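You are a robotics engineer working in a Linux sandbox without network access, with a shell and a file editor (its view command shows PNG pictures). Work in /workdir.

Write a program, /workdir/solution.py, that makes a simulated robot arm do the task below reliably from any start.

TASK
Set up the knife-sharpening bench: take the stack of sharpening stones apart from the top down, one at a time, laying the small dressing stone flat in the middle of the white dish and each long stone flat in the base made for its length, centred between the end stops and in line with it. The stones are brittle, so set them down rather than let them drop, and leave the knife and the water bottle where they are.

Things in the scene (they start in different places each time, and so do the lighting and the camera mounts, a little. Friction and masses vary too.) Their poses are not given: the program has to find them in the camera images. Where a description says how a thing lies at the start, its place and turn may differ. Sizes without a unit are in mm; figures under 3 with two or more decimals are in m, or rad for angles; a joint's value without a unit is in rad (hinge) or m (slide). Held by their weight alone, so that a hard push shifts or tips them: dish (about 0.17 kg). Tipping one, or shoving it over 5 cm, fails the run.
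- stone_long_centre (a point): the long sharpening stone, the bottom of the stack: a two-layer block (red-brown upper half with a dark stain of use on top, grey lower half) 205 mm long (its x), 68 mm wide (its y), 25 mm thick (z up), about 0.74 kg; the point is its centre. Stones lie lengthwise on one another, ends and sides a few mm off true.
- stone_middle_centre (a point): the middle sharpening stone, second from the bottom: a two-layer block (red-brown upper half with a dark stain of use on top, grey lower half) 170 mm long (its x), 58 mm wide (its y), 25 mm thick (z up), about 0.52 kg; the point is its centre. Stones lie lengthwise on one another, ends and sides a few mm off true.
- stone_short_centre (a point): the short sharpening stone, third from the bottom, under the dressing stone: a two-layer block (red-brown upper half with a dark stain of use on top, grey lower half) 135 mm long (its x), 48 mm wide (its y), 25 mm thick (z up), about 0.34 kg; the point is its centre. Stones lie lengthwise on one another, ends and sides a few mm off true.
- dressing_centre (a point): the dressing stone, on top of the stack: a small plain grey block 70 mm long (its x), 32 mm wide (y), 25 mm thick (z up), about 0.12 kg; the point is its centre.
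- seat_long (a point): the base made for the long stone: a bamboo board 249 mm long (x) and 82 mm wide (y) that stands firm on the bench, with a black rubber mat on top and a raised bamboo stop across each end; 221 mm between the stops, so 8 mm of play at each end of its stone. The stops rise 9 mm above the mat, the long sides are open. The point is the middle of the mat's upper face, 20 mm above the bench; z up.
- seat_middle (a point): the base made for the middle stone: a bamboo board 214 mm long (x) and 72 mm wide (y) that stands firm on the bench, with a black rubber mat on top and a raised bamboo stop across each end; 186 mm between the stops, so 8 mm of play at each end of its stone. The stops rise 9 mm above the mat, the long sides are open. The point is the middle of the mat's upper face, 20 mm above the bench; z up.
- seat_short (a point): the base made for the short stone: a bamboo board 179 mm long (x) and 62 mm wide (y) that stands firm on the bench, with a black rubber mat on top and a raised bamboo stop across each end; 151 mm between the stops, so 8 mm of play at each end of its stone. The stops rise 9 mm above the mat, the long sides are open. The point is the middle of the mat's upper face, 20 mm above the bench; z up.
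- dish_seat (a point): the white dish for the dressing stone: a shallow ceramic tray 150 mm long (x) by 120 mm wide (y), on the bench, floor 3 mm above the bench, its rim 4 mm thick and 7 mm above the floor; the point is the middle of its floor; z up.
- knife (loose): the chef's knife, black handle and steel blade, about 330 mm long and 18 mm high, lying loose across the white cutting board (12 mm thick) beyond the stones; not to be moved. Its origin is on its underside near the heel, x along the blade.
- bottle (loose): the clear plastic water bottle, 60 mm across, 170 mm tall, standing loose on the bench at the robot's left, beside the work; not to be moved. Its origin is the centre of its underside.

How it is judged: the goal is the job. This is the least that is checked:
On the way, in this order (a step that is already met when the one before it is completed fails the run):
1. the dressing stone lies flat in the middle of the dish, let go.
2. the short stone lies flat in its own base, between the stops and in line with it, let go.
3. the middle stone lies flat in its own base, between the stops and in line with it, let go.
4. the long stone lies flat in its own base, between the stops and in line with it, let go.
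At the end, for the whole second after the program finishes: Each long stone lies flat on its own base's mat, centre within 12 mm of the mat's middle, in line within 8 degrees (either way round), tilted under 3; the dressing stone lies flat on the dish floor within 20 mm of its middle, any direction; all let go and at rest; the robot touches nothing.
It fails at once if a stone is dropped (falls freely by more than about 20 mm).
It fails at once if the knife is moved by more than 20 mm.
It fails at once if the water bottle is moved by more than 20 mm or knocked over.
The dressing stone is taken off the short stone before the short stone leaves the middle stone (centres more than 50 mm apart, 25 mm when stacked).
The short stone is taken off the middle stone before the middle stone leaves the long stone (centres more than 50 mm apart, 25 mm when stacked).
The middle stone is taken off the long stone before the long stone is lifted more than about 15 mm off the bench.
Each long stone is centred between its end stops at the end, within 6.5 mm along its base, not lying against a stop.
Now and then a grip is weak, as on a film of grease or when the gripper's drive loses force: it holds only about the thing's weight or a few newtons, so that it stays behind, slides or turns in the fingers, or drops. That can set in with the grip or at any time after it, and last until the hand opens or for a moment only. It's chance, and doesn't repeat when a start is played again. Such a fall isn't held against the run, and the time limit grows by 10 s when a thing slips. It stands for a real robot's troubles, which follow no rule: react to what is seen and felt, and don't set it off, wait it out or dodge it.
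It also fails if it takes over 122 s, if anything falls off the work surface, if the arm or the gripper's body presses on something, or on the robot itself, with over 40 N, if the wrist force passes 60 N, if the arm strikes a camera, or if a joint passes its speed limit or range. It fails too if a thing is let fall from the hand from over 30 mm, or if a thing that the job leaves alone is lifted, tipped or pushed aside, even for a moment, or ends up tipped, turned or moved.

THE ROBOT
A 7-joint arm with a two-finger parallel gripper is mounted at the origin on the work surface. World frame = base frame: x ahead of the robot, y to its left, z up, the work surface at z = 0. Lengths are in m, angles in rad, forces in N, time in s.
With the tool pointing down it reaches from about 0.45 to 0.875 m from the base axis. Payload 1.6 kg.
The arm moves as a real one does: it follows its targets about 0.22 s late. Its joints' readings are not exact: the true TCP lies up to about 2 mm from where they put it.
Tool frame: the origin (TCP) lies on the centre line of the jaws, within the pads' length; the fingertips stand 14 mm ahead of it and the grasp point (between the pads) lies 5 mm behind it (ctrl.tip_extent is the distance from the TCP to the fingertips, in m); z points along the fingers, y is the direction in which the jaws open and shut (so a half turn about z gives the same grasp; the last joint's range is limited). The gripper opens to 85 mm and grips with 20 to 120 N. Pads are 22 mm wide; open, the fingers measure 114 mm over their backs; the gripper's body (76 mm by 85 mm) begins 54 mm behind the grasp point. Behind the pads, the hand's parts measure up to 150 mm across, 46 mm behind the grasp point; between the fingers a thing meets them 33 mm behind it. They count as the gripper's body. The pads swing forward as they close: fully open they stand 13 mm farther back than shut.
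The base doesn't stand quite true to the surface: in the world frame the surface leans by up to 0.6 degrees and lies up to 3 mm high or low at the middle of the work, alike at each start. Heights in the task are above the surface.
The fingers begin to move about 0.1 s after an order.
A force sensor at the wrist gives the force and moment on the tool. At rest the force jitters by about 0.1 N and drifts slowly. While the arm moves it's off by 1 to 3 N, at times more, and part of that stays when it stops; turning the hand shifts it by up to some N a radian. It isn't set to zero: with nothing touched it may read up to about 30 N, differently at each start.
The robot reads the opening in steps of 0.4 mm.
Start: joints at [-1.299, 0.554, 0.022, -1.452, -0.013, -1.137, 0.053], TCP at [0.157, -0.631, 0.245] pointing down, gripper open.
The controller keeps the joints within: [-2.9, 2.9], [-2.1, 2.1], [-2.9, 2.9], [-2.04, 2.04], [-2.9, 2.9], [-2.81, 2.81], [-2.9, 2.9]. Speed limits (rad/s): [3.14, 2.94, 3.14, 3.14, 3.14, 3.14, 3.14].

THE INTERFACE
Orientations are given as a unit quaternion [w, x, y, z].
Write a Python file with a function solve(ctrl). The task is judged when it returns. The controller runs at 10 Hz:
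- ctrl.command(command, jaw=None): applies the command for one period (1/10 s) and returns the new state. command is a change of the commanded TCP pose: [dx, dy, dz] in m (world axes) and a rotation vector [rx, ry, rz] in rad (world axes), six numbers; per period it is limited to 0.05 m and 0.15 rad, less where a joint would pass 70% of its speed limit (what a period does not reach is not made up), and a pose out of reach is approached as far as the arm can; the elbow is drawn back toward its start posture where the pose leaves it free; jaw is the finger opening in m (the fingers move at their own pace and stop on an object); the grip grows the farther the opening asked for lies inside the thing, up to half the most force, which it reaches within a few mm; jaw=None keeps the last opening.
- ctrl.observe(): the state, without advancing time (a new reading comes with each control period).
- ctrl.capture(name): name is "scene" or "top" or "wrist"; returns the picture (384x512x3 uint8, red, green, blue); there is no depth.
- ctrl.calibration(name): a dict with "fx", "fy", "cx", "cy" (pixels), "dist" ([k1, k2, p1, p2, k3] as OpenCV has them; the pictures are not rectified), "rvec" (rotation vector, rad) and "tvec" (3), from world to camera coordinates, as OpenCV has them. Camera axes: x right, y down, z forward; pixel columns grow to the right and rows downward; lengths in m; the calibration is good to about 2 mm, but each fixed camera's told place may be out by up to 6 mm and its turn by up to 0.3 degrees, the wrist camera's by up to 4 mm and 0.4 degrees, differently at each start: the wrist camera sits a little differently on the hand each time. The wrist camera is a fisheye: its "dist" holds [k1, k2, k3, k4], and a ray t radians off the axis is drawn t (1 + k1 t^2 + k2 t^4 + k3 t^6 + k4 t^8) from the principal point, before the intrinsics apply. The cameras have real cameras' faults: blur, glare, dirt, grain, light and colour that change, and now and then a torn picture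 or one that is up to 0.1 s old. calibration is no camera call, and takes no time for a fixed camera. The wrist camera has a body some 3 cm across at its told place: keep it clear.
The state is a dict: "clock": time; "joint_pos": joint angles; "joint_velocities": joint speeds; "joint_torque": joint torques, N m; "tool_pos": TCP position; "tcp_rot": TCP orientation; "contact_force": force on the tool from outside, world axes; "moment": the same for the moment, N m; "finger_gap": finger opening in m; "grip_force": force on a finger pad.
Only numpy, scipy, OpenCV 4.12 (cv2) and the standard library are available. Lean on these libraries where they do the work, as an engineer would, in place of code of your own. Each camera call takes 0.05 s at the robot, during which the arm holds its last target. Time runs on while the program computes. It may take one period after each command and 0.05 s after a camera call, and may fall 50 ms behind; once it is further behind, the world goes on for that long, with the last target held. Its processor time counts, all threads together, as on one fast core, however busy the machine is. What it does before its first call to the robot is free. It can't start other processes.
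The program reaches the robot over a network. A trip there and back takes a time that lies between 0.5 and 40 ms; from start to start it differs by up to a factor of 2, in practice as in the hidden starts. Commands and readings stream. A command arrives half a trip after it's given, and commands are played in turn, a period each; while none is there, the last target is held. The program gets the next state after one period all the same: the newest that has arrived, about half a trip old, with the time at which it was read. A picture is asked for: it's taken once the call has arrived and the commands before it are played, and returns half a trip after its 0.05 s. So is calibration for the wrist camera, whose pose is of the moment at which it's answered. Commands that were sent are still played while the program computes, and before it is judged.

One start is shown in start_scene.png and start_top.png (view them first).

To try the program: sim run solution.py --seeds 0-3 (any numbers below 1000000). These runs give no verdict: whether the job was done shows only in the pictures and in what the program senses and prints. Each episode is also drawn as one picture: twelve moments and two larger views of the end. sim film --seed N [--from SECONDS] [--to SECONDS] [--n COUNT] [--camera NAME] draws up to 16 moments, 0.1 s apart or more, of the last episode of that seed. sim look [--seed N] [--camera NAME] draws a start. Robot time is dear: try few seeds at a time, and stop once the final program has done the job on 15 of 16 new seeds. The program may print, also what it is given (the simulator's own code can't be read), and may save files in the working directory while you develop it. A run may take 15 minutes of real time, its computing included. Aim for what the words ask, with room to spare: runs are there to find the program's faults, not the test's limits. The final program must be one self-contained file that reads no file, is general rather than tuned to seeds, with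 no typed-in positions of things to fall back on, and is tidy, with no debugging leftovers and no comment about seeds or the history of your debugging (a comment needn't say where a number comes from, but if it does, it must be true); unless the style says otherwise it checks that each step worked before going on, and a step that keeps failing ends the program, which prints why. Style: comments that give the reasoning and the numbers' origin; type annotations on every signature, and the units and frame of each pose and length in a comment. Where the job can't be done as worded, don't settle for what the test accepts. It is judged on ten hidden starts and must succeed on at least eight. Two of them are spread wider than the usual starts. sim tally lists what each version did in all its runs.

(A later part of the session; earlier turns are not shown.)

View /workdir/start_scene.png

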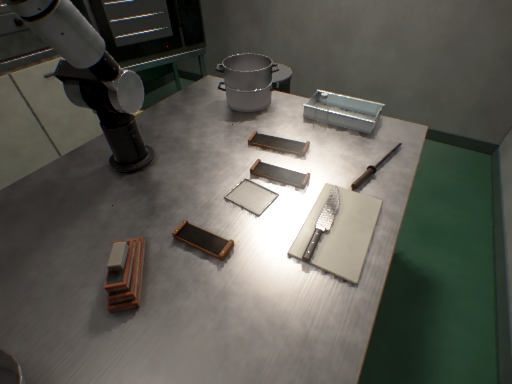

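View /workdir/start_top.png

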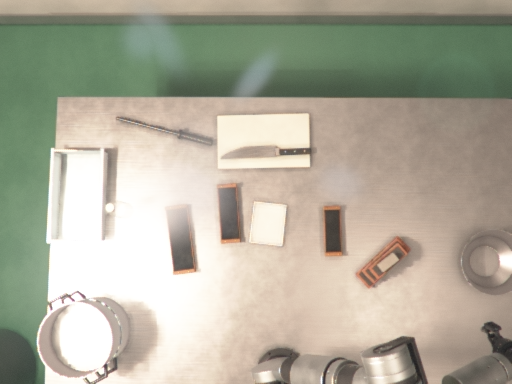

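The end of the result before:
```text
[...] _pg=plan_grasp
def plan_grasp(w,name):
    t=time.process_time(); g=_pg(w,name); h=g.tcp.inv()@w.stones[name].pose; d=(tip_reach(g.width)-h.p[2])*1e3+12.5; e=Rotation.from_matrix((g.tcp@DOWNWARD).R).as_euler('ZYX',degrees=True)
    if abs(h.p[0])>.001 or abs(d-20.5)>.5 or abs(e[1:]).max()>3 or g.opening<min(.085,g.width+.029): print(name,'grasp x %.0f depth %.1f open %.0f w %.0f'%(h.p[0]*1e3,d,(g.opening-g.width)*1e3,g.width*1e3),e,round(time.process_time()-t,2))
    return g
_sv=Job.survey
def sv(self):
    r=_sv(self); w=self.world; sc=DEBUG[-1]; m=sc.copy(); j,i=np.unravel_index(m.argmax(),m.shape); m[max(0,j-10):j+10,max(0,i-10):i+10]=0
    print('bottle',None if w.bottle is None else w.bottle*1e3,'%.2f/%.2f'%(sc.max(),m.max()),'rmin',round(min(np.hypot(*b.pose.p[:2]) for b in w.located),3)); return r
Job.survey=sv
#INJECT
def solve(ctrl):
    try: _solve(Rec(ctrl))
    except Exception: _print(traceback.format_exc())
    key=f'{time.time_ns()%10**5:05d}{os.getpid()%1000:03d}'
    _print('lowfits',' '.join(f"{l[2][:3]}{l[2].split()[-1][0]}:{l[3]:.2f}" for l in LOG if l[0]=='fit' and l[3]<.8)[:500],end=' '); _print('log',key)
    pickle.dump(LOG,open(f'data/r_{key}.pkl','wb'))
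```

```bash
cd /workdir && sed -n 312,562p dev/part1.py
```

```bash
cd /workdir && sed -n 296,450p dev/part2.py; cat dev/inj_edge.py; sim tally
```

```text
                       *self.stones.values(), *self.seats.values()]
        self.located: list[Body] = []  # the things that can hide one another
        self.bottle: Array | None = None  # x, y in m, world frame
        self.cov = np.zeros((6 * len(self.bodies),) * 2)
        self.rng = np.random.default_rng(0)
        # Standard deviations are about half the task's bounds.
        for camera, shift, angle in (("top", 3.5, 0.17), ("scene", 3.5, 0.17), ("wrist", 2.2, 0.22)):
            self.reset(self.mounts[camera], Pose.at(), [shift * MM] * 3 + [angle * DEG] * 3)

    def slot(self, body: Body) -> Array:
        return 6 * self.bodies.index(body) + np.arange(6)

    def reset(self, body: Body, pose: Pose, sigma: Sequence[float], on: Body | None = None,
              axes: Array | None = None) -> None:
        """Put body at pose (world), unsure by sigma (m and rad) relative to the body it lies on.

        sigma is along the body's own axes, unless others (world) are given.
        """
        body.pose = pose
        slot = self.slot(body)
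        follow = np.eye(len(self.cov))
        follow[slot] = 0
        if on is not None:
            lever = np.eye(6)
            lever[:3, 3:] = np.cross(np.eye(3), pose.p - on.pose.p).T
            follow[np.ix_(slot, self.slot(on))] = lever
        spread = np.kron(np.eye(2), pose.R if axes is None else axes) * np.asarray(sigma)
        self.cov = follow @ self.cov @ follow.T
        self.cov[np.ix_(slot, slot)] += spread @ spread.T
        if len(body.boxes) and body not in self.located:
            self.located.append(body)

    def lay(self, body: Body, spot: Array, height: float, shift: float, angle: float) -> None:
        """Put body level, height (m) above the bench, at spot (x, y in m and yaw; world).

        The spot is unsure by shift (m) and angle (rad).
        """
        x, y, _ = self.bench.pose.inv().apply(np.array([spot[0], spot[1], 0]))
        self.reset(body, self.bench.pose @ Pose.at(x, y, height, spot[2]),
                   [shift, shift, 0.2 * MM, 0, 0, angle], on=self.bench)

    def allow_for_arm_error(self) -> None:
        """The TCP's reading is up to 2 mm out, differently in each posture: to the wrist camera
        the whole bench seems to shift a little from look to look."""
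        shift = np.zeros((len(self.cov), 3))
        for body in self.bodies:
            if body not in (self.pads, *self.mounts.values()):
                shift[self.slot(body)[:3]] = 0.6 * MM * np.eye(3)
        self.cov += shift @ shift.T

    def save(self) -> tuple[list[Pose], Array, list[Body]]:
        return [body.pose for body in self.bodies], self.cov.copy(), list(self.located)

    def restore(self, saved: tuple[list[Pose], Array, list[Body]]) -> None:
        for body, pose in zip(self.bodies, saved[0]):
            body.pose = pose
        self.cov, self.located = saved[1].copy(), list(saved[2])

    def calibrate_wrist(self, view: View) -> bool:
        """Learn the wrist camera's mount from the open pads; true if they showed clearly."""
        self.pads.pose = view.hand.pose
        padless = copy.copy(view)
        padless.hand = make_hand(view.hand.pose, FULL_GAP, whole=False)
        located, self.located = self.located, [self.pads]
        share = self.fit([padless], self.pads, enough=0.88)
        self.located = located
        return share >= 0.88

    def eye(self, view: View) -> Pose:
        """The best estimate of the camera's frame in the world."""
        return view.told @ self.mounts[view.camera].pose

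    @staticmethod
    def cast(bodies: Sequence[Body], origins: Array, rays: Array) -> tuple[Array, Array]:
        """Distance (m) and look of what unit rays (world) meet first; a miss is plain bench."""
        nearest, looks = np.full(len(rays), np.inf), np.full(len(rays), PLAIN)
        for body in bodies:
            distance, look = body.cast(origins, rays)
            looks = np.where(distance < nearest, look, looks)
            nearest = np.minimum(distance, nearest)
        return nearest, looks

    def others(self, body: Body) -> list[Body]:
        return [each for each in self.located if each is not body]

    def terrain(self, points: Array, bodies: Sequence[Body]) -> Array:
        """World z (m) of the top of the bodies, or of the bench, at the points' x, y (world)."""
        flat = points.reshape(-1, 3)
        depth, _ = self.cast(bodies, flat * [1, 1, 0] + [0, 0, 1], np.tile([0.0, 0.0, -1.0], (len(flat), 1)))
        bench = flat[:, 2] - self.bench.pose.inv().apply(flat)[:, 2]
        return np.maximum(1 - depth, bench).reshape(points.shape[:-1])

    def gap_under(self, stone: Body, pose: Pose, bodies: Sequence[Body] | None = None) -> float:
        """How far (m) a stone at pose (world) floats over the bodies, by default all others.

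        Negative if it is sunk in. Its rim is left out, so that a touch at its side is no support.
        """
        face = grid(*(np.ptp(stone.boxes[0], axis=0)[:2] - 6 * MM), 0.010)
        points = pose.apply(np.vstack([face + [0, 0, side * THICKNESS / 2] for side in (-1, 1)]))
        under = self.terrain(points, self.others(stone) if bodies is None else bodies)
        return float((points[:, 2] - under).min())

    def bottle_gap(self, points: Array) -> Array:
        """How far (m) points (world) are from the bottle's side, seen from above."""
        if self.bottle is None:
            return np.full(points.shape[:-1], np.inf)
        return np.linalg.norm(points[..., :2] - self.bottle, axis=-1) - BOTTLE_RADIUS

    def doubt(self, body: Body, shift: float, angle: float) -> None:
        """Allow for a body having slid by about shift (m) and turned by angle (rad) on its support."""
        self.reset(body, body.pose, [shift, shift, 0, 0, 0, angle], on=body, axes=np.eye(3))

    def edges(self, view: View, body: Body, reach: int) -> Edges:
        """Look for body's edges up to reach offsets to either side of where they should be."""
        eye = self.eye(view)
        points, tangents = body.pose.apply(body.points), body.tangents @ body.pose.R.T
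        rays, distance = unit(points - eye.p), np.linalg.norm(points - eye.p, axis=1)
        across = unit(np.cross(rays, tangents))
        aside = 0.7 * across / view.focal[0]  # to see what lies 0.7 pixels to either side
        hit, looks = self.cast([*self.located, view.hand], eye.p,
                               np.vstack([rays, rays - aside, rays + aside]))
        _, before, after = looks.reshape(3, -1)
        local = eye.inv().apply(points)
        pixels = view.pixels(local)
        keep = ((hit[:len(rays)] > distance - 0.5 * MM) & (before != HAND) & (after != HAND)
                & ((before != after) | (before == PLAIN)) & view.shows(pixels))
        if not keep.any():
            nothing = np.zeros((0, 2 * reach + 1))
            return Edges(np.zeros((0, 12)), nothing, nothing, body.edges[keep], pixels[keep])
        points, tangents, across, before, after, local, pixels = (
            values[keep] for values in (points, tangents, across, before, after, local, pixels))

        # Pixels per metre in camera axes; then the edge's direction and normal in the picture.
        slopes = (view.pixels(local[:, None] + 1e-5 * np.eye(3)) - pixels[:, None]) / 1e-5
        along = unit(np.einsum("nk,nkj->nj", tangents @ eye.R, slopes))
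        normal = along[:, ::-1] * [1, -1]
        normal *= np.sign(np.einsum("nk,nkj,nj->n", across @ eye.R, slopes, normal))[:, None]
        pull = np.einsum("nkj,nj->nk", slopes, normal)
        pull_world = pull @ eye.R.T
        jacobian = np.hstack([pull_world, np.cross(points - body.pose.p, pull_world),
                              -pull, -np.cross(local, pull)])

        offsets = STEP * np.arange(-reach - 1, reach + 2)
        line = pixels[:, None] + offsets[:, None] * normal[:, None]
        profile = np.mean([cv2.remap(view.luma_red, np.float32(line + k * along[:, None]), None,
                                     cv2.INTER_CUBIC, borderMode=cv2.BORDER_REPLICATE)
                           for k in (-1, 0, 1)], axis=0)
        level = profile[..., 0].mean(1)[:, None, None] + 15  # the offset tames grain in the dark
        luma, red = np.moveaxis((profile[:, 2:] - profile[:, :-2]) / (2 * STEP * level), -1, 0)
        brighter = ((before == DARK) * 1.0 - (after == DARK))[:, None]
        redder = ((after == RED) * 1.0 - (before == RED))[:, None]
        # Beside a dark face the sign of the step in brightness is known. Elsewhere glare and
        # shade decide it, so there the step in redness counts for more.
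        response = np.where(brighter != 0, brighter * luma + redder * red,
                            np.where(redder != 0, 2 * redder * red + 0.3 * abs(luma), 0.7 * abs(luma)))
        novel = cv2.remap(view.novel, np.float32(line[:, 1:-1]), None, cv2.INTER_LINEAR)
        return Edges(jacobian, response, novel, body.edges[keep], pixels)

    def with_known_edges_masked(self, view: View) -> View:
        """A copy of view in which the edges of the located things are marked as not novel."""
        masked = copy.copy(view)
        masked.novel = np.ones_like(view.novel)
        for body in self.located:
            for pixel in self.edges(view, body, 1).pixels:
                cv2.circle(masked.novel, np.rint(16 * pixel).astype(int), 26, 0, -1, shift=4)
        return masked

    def evidence(self, views: Sequence[View], body: Body) -> float:
        """How well the pictures' novel edges bear out a body's pose.

        Each edge point that is found adds to it and each that is missing takes away. The scale is
        such that one whole outline, found crisp in every picture, gives about 0.5.
        """
        score = 0.0
        for view in views:
            edges = self.edges(view, body, 6)
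            offset, strength = nearest_peaks(edges.response, np.zeros(len(edges.ids)))
            found = strength ** 2 / (strength ** 2 + (1.5 * WEAK_EDGE) ** 2) * np.exp(-offset ** 2 / 2)
            score += float(np.sum(np.where(found > 0.45, edges.novel[:, 6], 1) * (found - 0.45)))
        outline = 2 * np.ptp(body.boxes[0], axis=0)[:2].sum() / (5 * MM)
        return score / outline / len(views)

    def search(self, jacobian: Array, response: Array) -> Array:
        """The state at which most edges line up, by cross-entropy search.

        States are whitened here: the prior is a unit Gaussian about zero.
        """
        every = max(1, len(jacobian) // 120)
        jacobian, response = jacobian[::every], response[::every]
        evidence = response / (abs(response) + 2 * WEAK_EDGE)
        reach, rows = response.shape[1] // 2, np.arange(len(response))
        best, spread = np.zeros(jacobian.shape[1]), 1.3 * np.eye(jacobian.shape[1])
        for count, blur in ((2500, 3.0), (700, 2.0), (500, 1.0), (400, 1.0)):
            table = np.pad(gaussian_filter1d(evidence, blur, axis=1), ((0, 0), (1, 1)))
            states = np.vstack([best, best + self.rng.standard_normal((count, spread.shape[1])) @ spread.T])
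            columns = np.clip(np.rint(states @ jacobian.T / STEP).astype(int) + reach + 1, 0, 2 * reach + 2)
            score = table[rows, columns].mean(1) - 0.003 * (states ** 2).sum(1)
            elite = states[np.argsort(-score)[:30]]
            best, spread = elite[0], (elite - elite[0]).T / np.sqrt(len(elite))
        return best

    def fit(self, views: Sequence[View], body: Body, enough: float = 0.5) -> float:
        """Fit body to the pictures and return the share of its edge points that were found.

        The estimate is kept only if that share is at least `enough`.
        """
        saved = self.save()
        slots = [np.r_[self.slot(body), self.slot(self.mounts[view.camera])] for view in views]
        # Whitened coordinates of the states that the pictures bear on; the rest follow them.
        seen = np.unique(slots)
        values, vectors = np.linalg.eigh(self.cov[np.ix_(seen, seen)])
        live = values > 1e-12
        root = self.cov[:, seen] @ vectors[:, live] / np.sqrt(values[live])
        size = root.shape[1]
        state, share, information = np.zeros(size), 0.0, np.eye(size)
        for reach in (32, 12, 6):
            edges = [self.edges(view, body, reach) for view in views]
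            jacobian = np.vstack([each.jacobian @ root[slot] for each, slot in zip(edges, slots)])
            response = np.vstack([each.response for each in edges])
            if len(jacobian) < 12:
                share = 0.0
                break
            step = np.zeros(size)
            if reach == 32:
                step = self.search(jacobian, response * np.vstack([each.novel for each in edges]))
            ids = np.unique(np.concatenate([each.ids + 1000 * k for k, each in enumerate(edges)]),
                            return_inverse=True)[1]
            for _ in range(3):
                offset, strength = nearest_peaks(response, jacobian @ step)
                miss = offset - jacobian @ step
                # A point is good to 0.5 pixels; faint or stray ones count for less.
                weight = strength ** 2 / (strength ** 2 + WEAK_EDGE ** 2) / (1 + (miss / 0.8) ** 2) / 0.5 ** 2
                # All points of an edge share its error, so that part of their weight is taken out.
                pooled = np.zeros((ids.max() + 1, size + 1))
                rows = np.column_stack([jacobian, offset])
                np.add.at(pooled, ids, weight[:, None] * rows)
                normal = (rows.T * weight) @ rows - (pooled.T / (np.bincount(ids, weight) + body.edge_error ** -2)) @ pooled
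                information = normal[:-1, :-1] + np.eye(size)
                step = np.linalg.solve(information, normal[:-1, -1] - state)
            share = float(np.mean((strength > WEAK_EDGE) & (abs(miss) < 0.7 + body.edge_error)))
            state = state + step
            for each, pose, change in zip(self.bodies, saved[0], (root @ state).reshape(-1, 6)):
                each.pose = pose.nudged(change)
        if share < enough:
            self.restore(saved)
        else:
            self.cov = self.cov - root @ (np.eye(size) - np.linalg.inv(information)) @ root.T
        return share

    def refit(self, view: View, stone: Body) -> bool:
        """Fit a stone that should lie about as estimated; true if it does.
```

```text
    depths = [(0, 0.0205), (1, 0.017), (2, 0.014), (4, 0.011), (7, 0.008), (11, 0.0055), (15, 0.004)]
    offsets = [((abs(x) / 0.012) ** 1.5, x) for x in np.array([0, 12, -12, 25, -25, 40, -40, 52, -52]) * MM
               if abs(x) < length / 2 - 0.015]
    spares = [(0, 0.030), (0.5, 0.018), (1.5, 0.012), (3, 0.007)]
    pitches = [(0, 0.0), (2, level)] if abs(level) > 3 * DEG else [(0, 0.0)]
    best, least = None, 45.0  # the cost beyond which it is not worth trying
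    for choice in sorted(itertools.product(depths, offsets, spares, pitches),
                         key=lambda each: sum(cost for cost, _ in each)):
        costs, (depth, offset, spare, pitch) = zip(*choice)
        if sum(costs) >= least:
            break
        opening = min(FULL_GAP, width + spare)
        tcp = (frame @ Pose.at(offset, 0, height / 2 - depth) @ pitched(pitch)
               @ Pose.at(z=tip_reach(width)) @ DOWNWARD)
        below, beside = room(world, stone, tcp, [opening, width])
        if below < -1.5 * MM or not can_lean(tcp):  # that little is made up by going in by feel
            continue
        release = plan_release(world, name, tcp.inv() @ stone.pose)
        below_there, beside_there = room(world, stone, release.tcp, [width + release.spare, width])
        # Each millimetre short of 2 over things, or of 6 beside the bottle, costs.
        short = np.maximum(np.array([2, 2, 6, 6]) - np.array([below, below_there, beside, beside_there]) / MM, 0)
        cost = sum(costs) + short @ [3, 3, 1.5, 1.5]
        if cost < least:
            best, least = Grasp(tcp, width, opening), cost
    if best is None:
        raise Failure(f"there is no room for the hand to take the {stone.name} and lay it flat")
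    return best


def low_road(world: World, name: str, hold: Pose, start: Pose, end: Pose) -> list[Pose]:
    """TCP poses (world) from over start to over end that keep hand and stone just clear of things.

    The stone is held at hold (tool frame).
    """
    stone, (length, width) = world.stones[name], STONE_SIZES[name]
    way = route(start, end, CARRY_SPEED)

    def swept(margin: float) -> Array:
        """Points (m, world) of the hand and of the stone grown by margin (m), at each pose."""
        face = grid(length + 2 * margin, width + 2 * margin, 0.018)
        points = [hold.apply(face + [0, 0, side * THICKNESS / 2]) for side in (-1, 1)]
        points = np.vstack([*points, hand_outline(width)])
        return np.array([tcp.apply(points) for tcp in way])

    points = swept(0.02)
    ground = np.maximum(world.terrain(points, world.others(stone)), KNIFE_HEIGHT)
    rise = (ground - points[..., 2]).max(1)
    # It goes over the bottle if it would pass it closer than 8 mm and than it has to at either end.
    points = swept(0)
    gaps = np.where(points[..., 2] + rise[:, None] < BOTTLE_HEIGHT, world.bottle_gap(points), np.inf).min(1)
    close = gaps < min(8 * MM, gaps[0] - MM, gaps[-1] - MM)
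    rise = np.where(close, BOTTLE_HEIGHT - points[..., 2].min(1), rise)
    heights = np.array([tcp.p[2] for tcp in way]) + rise + CARRY_CLEARANCE
    # Ramps of 12 mm a period at most; widening each top before averaging keeps it from cutting in.
    steps = np.arange(len(way))
    heights = (heights - 0.012 * abs(steps[:, None] - steps)).max(1)
    heights = uniform_filter1d(maximum_filter1d(heights, 3, mode="nearest"), 3, mode="nearest")
    return [tcp.raised(height - tcp.p[2]) for tcp, height in zip(way, heights)]


# ---------------------------------------------------------------------------------- the job

LOOK_HEIGHT = 0.18  # m, of the TCP: the open fingers pass over the bottle, a long base is all in sight
TRIES = 6  # grips per stone
LATE = 102.0  # s: from then on, another grip might not be done within the task's 122 s


class Job:
    """Surveys the bench, then takes the stones from the stack to their seats."""

    def __init__(self, ctrl: Any) -> None:
        self.world = World()
        self.arm = Arm(ctrl)
        self.to_do = list(STONE_SIZES)  # the stones not known to be seated, from the top down
        self.hold: Pose | None = None  # tool frame, of the stone last gripped and not yet laid down

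    def run(self) -> None:
        view: View | None = self.survey()
        while self.to_do:
            self.seat(self.to_do[0], view)
            self.to_do.pop(0)
            view = None

    # ------------------------------------------------------------------ looking

    def look(self) -> View:
        """A wrist picture from where the hand is heading."""
        self.arm.settle()
        self.world.allow_for_arm_error()
        return self.arm.view("wrist")

    def look_at(self, pose: Pose, aside: float = 0.0) -> View:
        """Take the empty hand over a thing at pose (world), or aside (m) across it, and look."""
        arm = self.arm
        tcp = Pose.at(*pose.p[:2], LOOK_HEIGHT, working_yaw(pose)) @ Pose.at(y=aside) @ DOWNWARD
        tcp.p[:2] *= max(1, (EASY_REACH - 0.03) / np.hypot(*tcp.p[:2]))  # up here it reaches farther in
        if arm.target.p[2] < LOOK_HEIGHT - 0.005:
            arm.move(arm.target.raised(LOOK_HEIGHT - arm.target.p[2]), 0.3)
        arm.jaw = FULL_GAP
        if separation(arm.target, tcp) > 0.02:
            arm.move(tcp, FREE_SPEED)
        return self.look()

    def survey(self) -> View:
        """Find the bases, the stack, the dish and the bottle; returns the picture of the stack."""
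        world, arm = self.world, self.arm
        calibrated = world.calibrate_wrist(arm.view("wrist"))
        top, scene = arm.view("top"), arm.view("scene")
        # The bench within the task's 3 mm and 0.6 degrees, about the middle of the arm's reach.
        world.reset(world.bench, Pose.at(0.55), [0, 0, 1.7 * MM, 0.3 * DEG, 0.3 * DEG, 0])
        plan = Plan(world, world.bench.pose.p[:2], (0.38, 0.80))
        spots = find_layout(plan, [top])
        for name in BASE_SIZES:
            world.lay(world.seats[name], spots[name], MAT_HEIGHT, 0.012, 3 * DEG)
            world.fit([top], world.seats[name])
        world.lay(world.stack, spots["stack"], 0, 0.006, 3.5 * DEG)
        for level, stone in enumerate(reversed(world.stones.values())):
            world.reset(stone, world.stack.pose @ Pose.at(z=THICKNESS * (level + 0.5)),
                        [4 * MM, 3 * MM, 0.2 * MM, 0, 0, 2.5 * DEG], on=world.stack)

        views = [top, scene]
        for base in sorted((world.seats[name] for name in BASE_SIZES), key=lambda each: each.pose.p[1]):
            for aside in (0, 0.05, -0.05):  # glare falls elsewhere from another place
                view = self.look_at(base.pose, aside)
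                calibrated = calibrated or world.calibrate_wrist(view)
                if world.fit([view], base, enough=0.6) >= 0.6:
                    break
            else:
                raise Failure(f"the wrist camera does not see the {base.name} where the top camera does")
            world.fit([scene], base)
            views.append(view)
        views.append(self.look_at(world.stack.pose))

        # The dish and the bottle are faint, so they are sought in all the pictures at once.
        free = plan.within_reach()
        for spot in spots.values():
            free &= np.linalg.norm(plan.xy - spot[:2], axis=-1) > 0.08
        (score, spot), = find_outlines(plan, views, DISH_RISE, [DISH_SIZE], free, 1)[0]
        world.lay(world.seats["dressing"], spot, DISH_FLOOR, 0.006, 3 * DEG)
        if score < 0.22 or world.fit(views, world.seats["dressing"]) < 0.5:  # clutter scores up to 0.2
            raise Failure("the dish does not show in the pictures")
        free &= np.linalg.norm(plan.xy - spot[:2], axis=-1) > 0.1
        left = (plan.xy[..., 1] > 0.3) & (plan.xy[..., 0] > 0.3)  # "at the robot's left, beside the work"
        world.bottle = find_bottle(plan, views, free & left)
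        if world.bottle is None:
            print("The bottle does not show; going on without steering round it.")
        return views[-1]

    def locate(self, name: str, view: View | None, lost: bool) -> View:
        """Fit a stone where it should be or, if it is lost or not there, search for it.

        view is a wrist picture from where the hand stands, if there is one; one is returned.
        """
        world, stone = self.world, self.world.stones[name]
        view = view or self.look_at(stone.pose)
# stage: stand a stone on its edge on a base, then let the program recover
STAGE=['dressing','short']
_carry=Job.carry
def carry(self,name):
    if name not in STAGE: return _carry(self,name)
    STAGE.remove(name); arm,w=self.arm,self.world; st=w.stones[name]; W=STONE_SIZES[name][1]; opts=[]
    for b in BASE_SIZES:
      for sg in (1,-1):
        for drop in np.arange(.004,.05,.004):
            p=facing_out(w.seats[b].pose)@Pose.at(z=W/2+.003+drop)@rolled(sg*78*DEG); t=p@self.hold.inv()
            if min(room(w,st,t,[W+.02]))>.004: opts.append((drop,len(opts),t,p)); break
    drop,_,t,p=min(opts); print('STAGE',name,drop)
    arm.move(arm.target.raised(.2-arm.target.p[2]),.2); arm.move(t.raised(.2-t.p[2]),.3); arm.move(t,.15); arm.settle()
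    arm.let_go(.016); arm.move(arm.target@Pose.at(z=-.035),.06); arm.move(arm.target.raised(.2-arm.target.p[2]),.2)
    self.hold=arm.target.inv()@Pose.at(*p.p,p.yaw); raise Mishap('staged')
Job.carry=carry
version 1, dev/probe1.py: 1 runs, on seeds 1; peak wrist force 1 N, highest fall 0 mm, largest shift of a thing to be left alone 0 mm
version 2, dev/probe2.py: 12 runs, on seeds 2-13; peak wrist force 0 N, highest fall 0 mm, largest shift of a thing to be left alone 0 mm
version 3, dev/probe3.py: 1 runs, on seeds 1; peak wrist force 1 N, highest fall 0 mm, largest shift of a thing to be left alone 0 mm
version 4, dev/probe4.py: 1 runs, on seeds 1; peak wrist force 1 N, highest fall 0 mm, largest shift of a thing to be left alone 0 mm
version 5, dev/rec.py: 1 runs, on seeds 1; peak wrist force 20 N, highest fall 0 mm, largest shift of a thing to be left alone 0 mm
version 6, dev/rec.py: 4 runs, on seeds 2-5; peak wrist force 42 N, highest fall 0 mm, largest shift of a thing to be left alone 0 mm
version 7, dev/rec_inj.py: 1 runs, on seeds 4; peak wrist force 23 N, highest fall 31 mm, largest shift of a thing to be left alone 0 mm
version 8, dev/rec_inj.py: 4 runs, on seeds 5-8; peak wrist force 21 N, highest fall 59 mm, largest shift of a thing to be left alone 1 mm
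version 9, dev/rec.py: 4 runs, on seeds 125,128,135,140; peak wrist force 31 N, highest fall 3 mm, largest shift of a thing to be left alone 0 mm
version 10, dev/rec_inj.py: 4 runs, on seeds 9-12; peak wrist force 25 N, highest fall 41 mm, largest shift of a thing to be left alone 0 mm
version 11, dev/rec_inj.py: 1 runs, on seeds 102; peak wrist force 15 N, highest fall 82 mm, largest shift of a thing to be left alone 0 mm
version 12, dev/rec_inj.py: 1 runs, on seeds 108; peak wrist force 16 N, highest fall 0 mm, largest shift of a thing to be left alone 0 mm
The program as it stands hasn't run.
```

```bash
cd /workdir && export OMP_NUM_THREADS=1; cat dev/rl.py; cat dev/held.py; cat dev/lost.py; python - <<'P'
import pickle
L=pickle.load(open('data/r_28828942.pkl','rb'))
for i,l in enumerate(L):
    if l[0]=='msg': print(i,round(l[1],1),l[2])
P
```

```text
import sys; sys.path.insert(0,'/workdir')
from solution import *
import solution as S
import pickle,glob,time
np.set_printoptions(precision=1,suppress=True,linewidth=200)
def view(l):
    h=Body('hand'); h.boxes=l[6]; h.looks=np.full(len(l[6]),HAND); h.pose=Pose(l[4],l[5]); return View(l[1],l[2],l[3],h)
def world(l):
    w=World()
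    for b,(p,R) in zip(w.bodies,l[4]): b.pose=Pose(p,R)
    w.cov=l[5].copy(); w.located=[b for b in w.bodies if b.name in l[6]]; return w
def draw(w,v,b,k=3,size=(330,400),c=None,dots=True):
    im=cv2.resize(v.image[...,::-1],None,fx=k,fy=k,interpolation=cv2.INTER_CUBIC)
    e=w.edges(v,b,6)
    if len(e.ids) and dots:
        o,s=nearest_peaks(e.response,np.zeros(len(e.ids)))
        for p,oo,ss in zip(e.pixels,o,s): cv2.circle(im,tuple(np.round((p+.5)*k-.5).astype(int)),1,(0,255,0) if ss>WEAK_EDGE and abs(oo)<1.05 else (0,0,255),-1)
    c=v.pixels(w.eye(v).inv().apply(b.pose.p if c is None else c))*k
    return cv2.getRectSubPix(im,size,(float(c[0]),float(c[1])))
def sheet(ims,n):
    ims=ims+[ims[0]*0]*(-len(ims)%n); cv2.imwrite('/workdir/m.png',np.vstack([np.hstack(ims[i:i+n]) for i in range(0,len(ims),n)]))
eul=lambda p:Rotation.from_matrix(p.R).as_euler('ZYX',degrees=True)
from rl import *
out=[]; nm=sys.argv[1]
for key in sys.argv[2:]:
    L=pickle.load(open(f'data/r_{key}.pkl','rb')); seen=set()
    for l in L:
        if l[0]!='fit' or nm not in l[2] or 'stone' not in l[2] or l[1][0] in seen or len(l[1])>1: continue
        v=view(L[l[1][0]]); w=world(l); b=[b for b in w.bodies if b.name==l[2]][0]
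        if np.linalg.norm(v.hand.pose.p-b.pose.p)>.03: continue
        seen.add(l[1][0]); a=draw(w,v,b,4,(280,420),v.hand.pose.apply(np.array([.015,0,0])))
        for x,(p,R) in zip(w.bodies,l[7]): x.pose=Pose(p,R)
        out.append(np.hstack([a,draw(w,v,b,4,(280,420),v.hand.pose.apply(np.array([.015,0,0])))])); cv2.putText(out[-1],f'{key} {l[3]:.2f}',(3,18),0,.6,(0,255,255),2)
sheet(out[:12],3)
from rl import *
out=[]
for key in sys.argv[1:]:
    L=pickle.load(open(f'data/r_{key}.pkl','rb'))
    for l in L:
        if l[0]!='lost': continue
        w=world(l); vs=[view(L[i]) for i in l[1]][:3]; st=w.stones[l[2]]; e=st.pose; t=time.process_time()
        r=find_stone(w,vs,l[2],.1); t=time.process_time()-t
        m,tr=S.DEBUG[-1][:2]
        print(len(out),key,l[2],r,f'{t:.1f}s merit {m:.2f}',(st.pose.p-e.p)*1e3,eul(st.pose)-[e.yaw/DEG,0,0],'gap',round(w.gap_under(st,st.pose)*1e3,1),' '.join(f'{x[0]:.2f}' for x in tr))
        im=np.hstack([draw(w,vs[0],st,3,(270,360)),draw(w,vs[1],st,3,(220,360),dots=False)]); cv2.putText(im,f'{len(out)} {l[2]}',(3,18),0,.6,(0,255,255),2); out.append(im)
sheet(out,4)
120 12.8 bottle [538. 536.] 0.28/0.12 rmin 0.505
154 16.8 STAGE dressing 0.028
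229 24.2 dressing stone: staged
284 29.6 search dressing True 1.01 s [ 582.  -150.8   13.9] [34.  -0.9  2. ]
421 44.1 dressing seated True [ 0.4  0.3 12.4] [ 0.1  0.  -0. ] touch [(True, 1.1)]
489 51.1 STAGE short 0.028
566 58.7 short stone: staged
621 64.2 search short False 2.0 s [549.4 -57.2  32.9] [12.3  0.   0. ]
640 67.7 search short True 2.95 s [548.4 -58.6  47.3] [ 11.7  -5.3 -90.9]
642 67.7 short seated False [-2.2 -0.8 27.2] [ -0.6  -5.4 -91.4] touch [(True, 1.1)]
643 67.7 short grasp x -0 depth 9.0 open 30 w 25 [11.7 -5.3 -0.9] 0.0
700 75.7 short hold [ 0.9 -0.  16.8] [ 6.4  0.4 23.8] 0.0 g 59.0
701 75.7 short stone: it hangs badly (9 mm, 0 degrees, 59 N)
748 80.3 short seated False [ 1.  -1.5 27.1] [ -1.1  -8.5 -91.8] touch [(True, -0.9)]
749 80.3 short grasp x -0 depth 9.0 open 30 w 25 [11.1 -8.4 -1.3] 0.0
798 85.1 short hold [ 0.5 -0.  16.8] [ 8.7  0.9 23.7] 0.0 g 58.6
799 85.1 short stone: it hangs badly (11 mm, 0 degrees, 59 N)
867 91.8 short seated False [ 6.7 -1.5 27.5] [ -1.9  -8.4 -91.8] touch [(True, -5.8)]
868 91.8 short grasp x 0 depth 9.0 open 30 w 25 [10.4 -8.2 -1.3] 0.0
917 96.6 short hold [ 0.5 -0.  16.8] [ 8.   0.7 24.2] 0.0 g 58.7
918 96.6 short stone: it hangs badly (11 mm, 0 degrees, 59 N)
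1000 105.1 search short True 2.19 s [555.7 -56.6  47.3] [  9.6  -3.7 -88.4]
1002 105.1 short seated False [ 5.3 -0.4 25.4] [ -2.7  -3.9 -88.8] touch [(True, -6.4)]
1003 105.1 short grasp x 0 depth 9.0 open 30 w 25 [ 9.6 -3.7  1.6] 0.0
1044 110.9 short stone: the grip came to only 28.7 N
1066 112.7 short seated False [ 6.5 -0.  25.2] [ -2.5   0.2 -90.3] touch [(True, -6.4)]
1067 112.7 short grasp x 0 depth 9.0 open 30 w 25 [9.8 0.3 0.2] 0.0
1115 117.4 short hold [ 0.4 -0.  16.7] [-0.3  0.9 24.1] 0.0 g 58.9
1137 119.5 short hold [-0.3  0.9 24.1] [-1.8  1.7 26.4] 0.0 g 59.0
1215 127.2 short seated False [  0.7 -15.7  12.3] [-0.3 -0.1  0. ] touch [(True, -8.0)]
1216 127.2 Stopped: the short stone is not seated after 6 grips: it keeps lying off centre.
```

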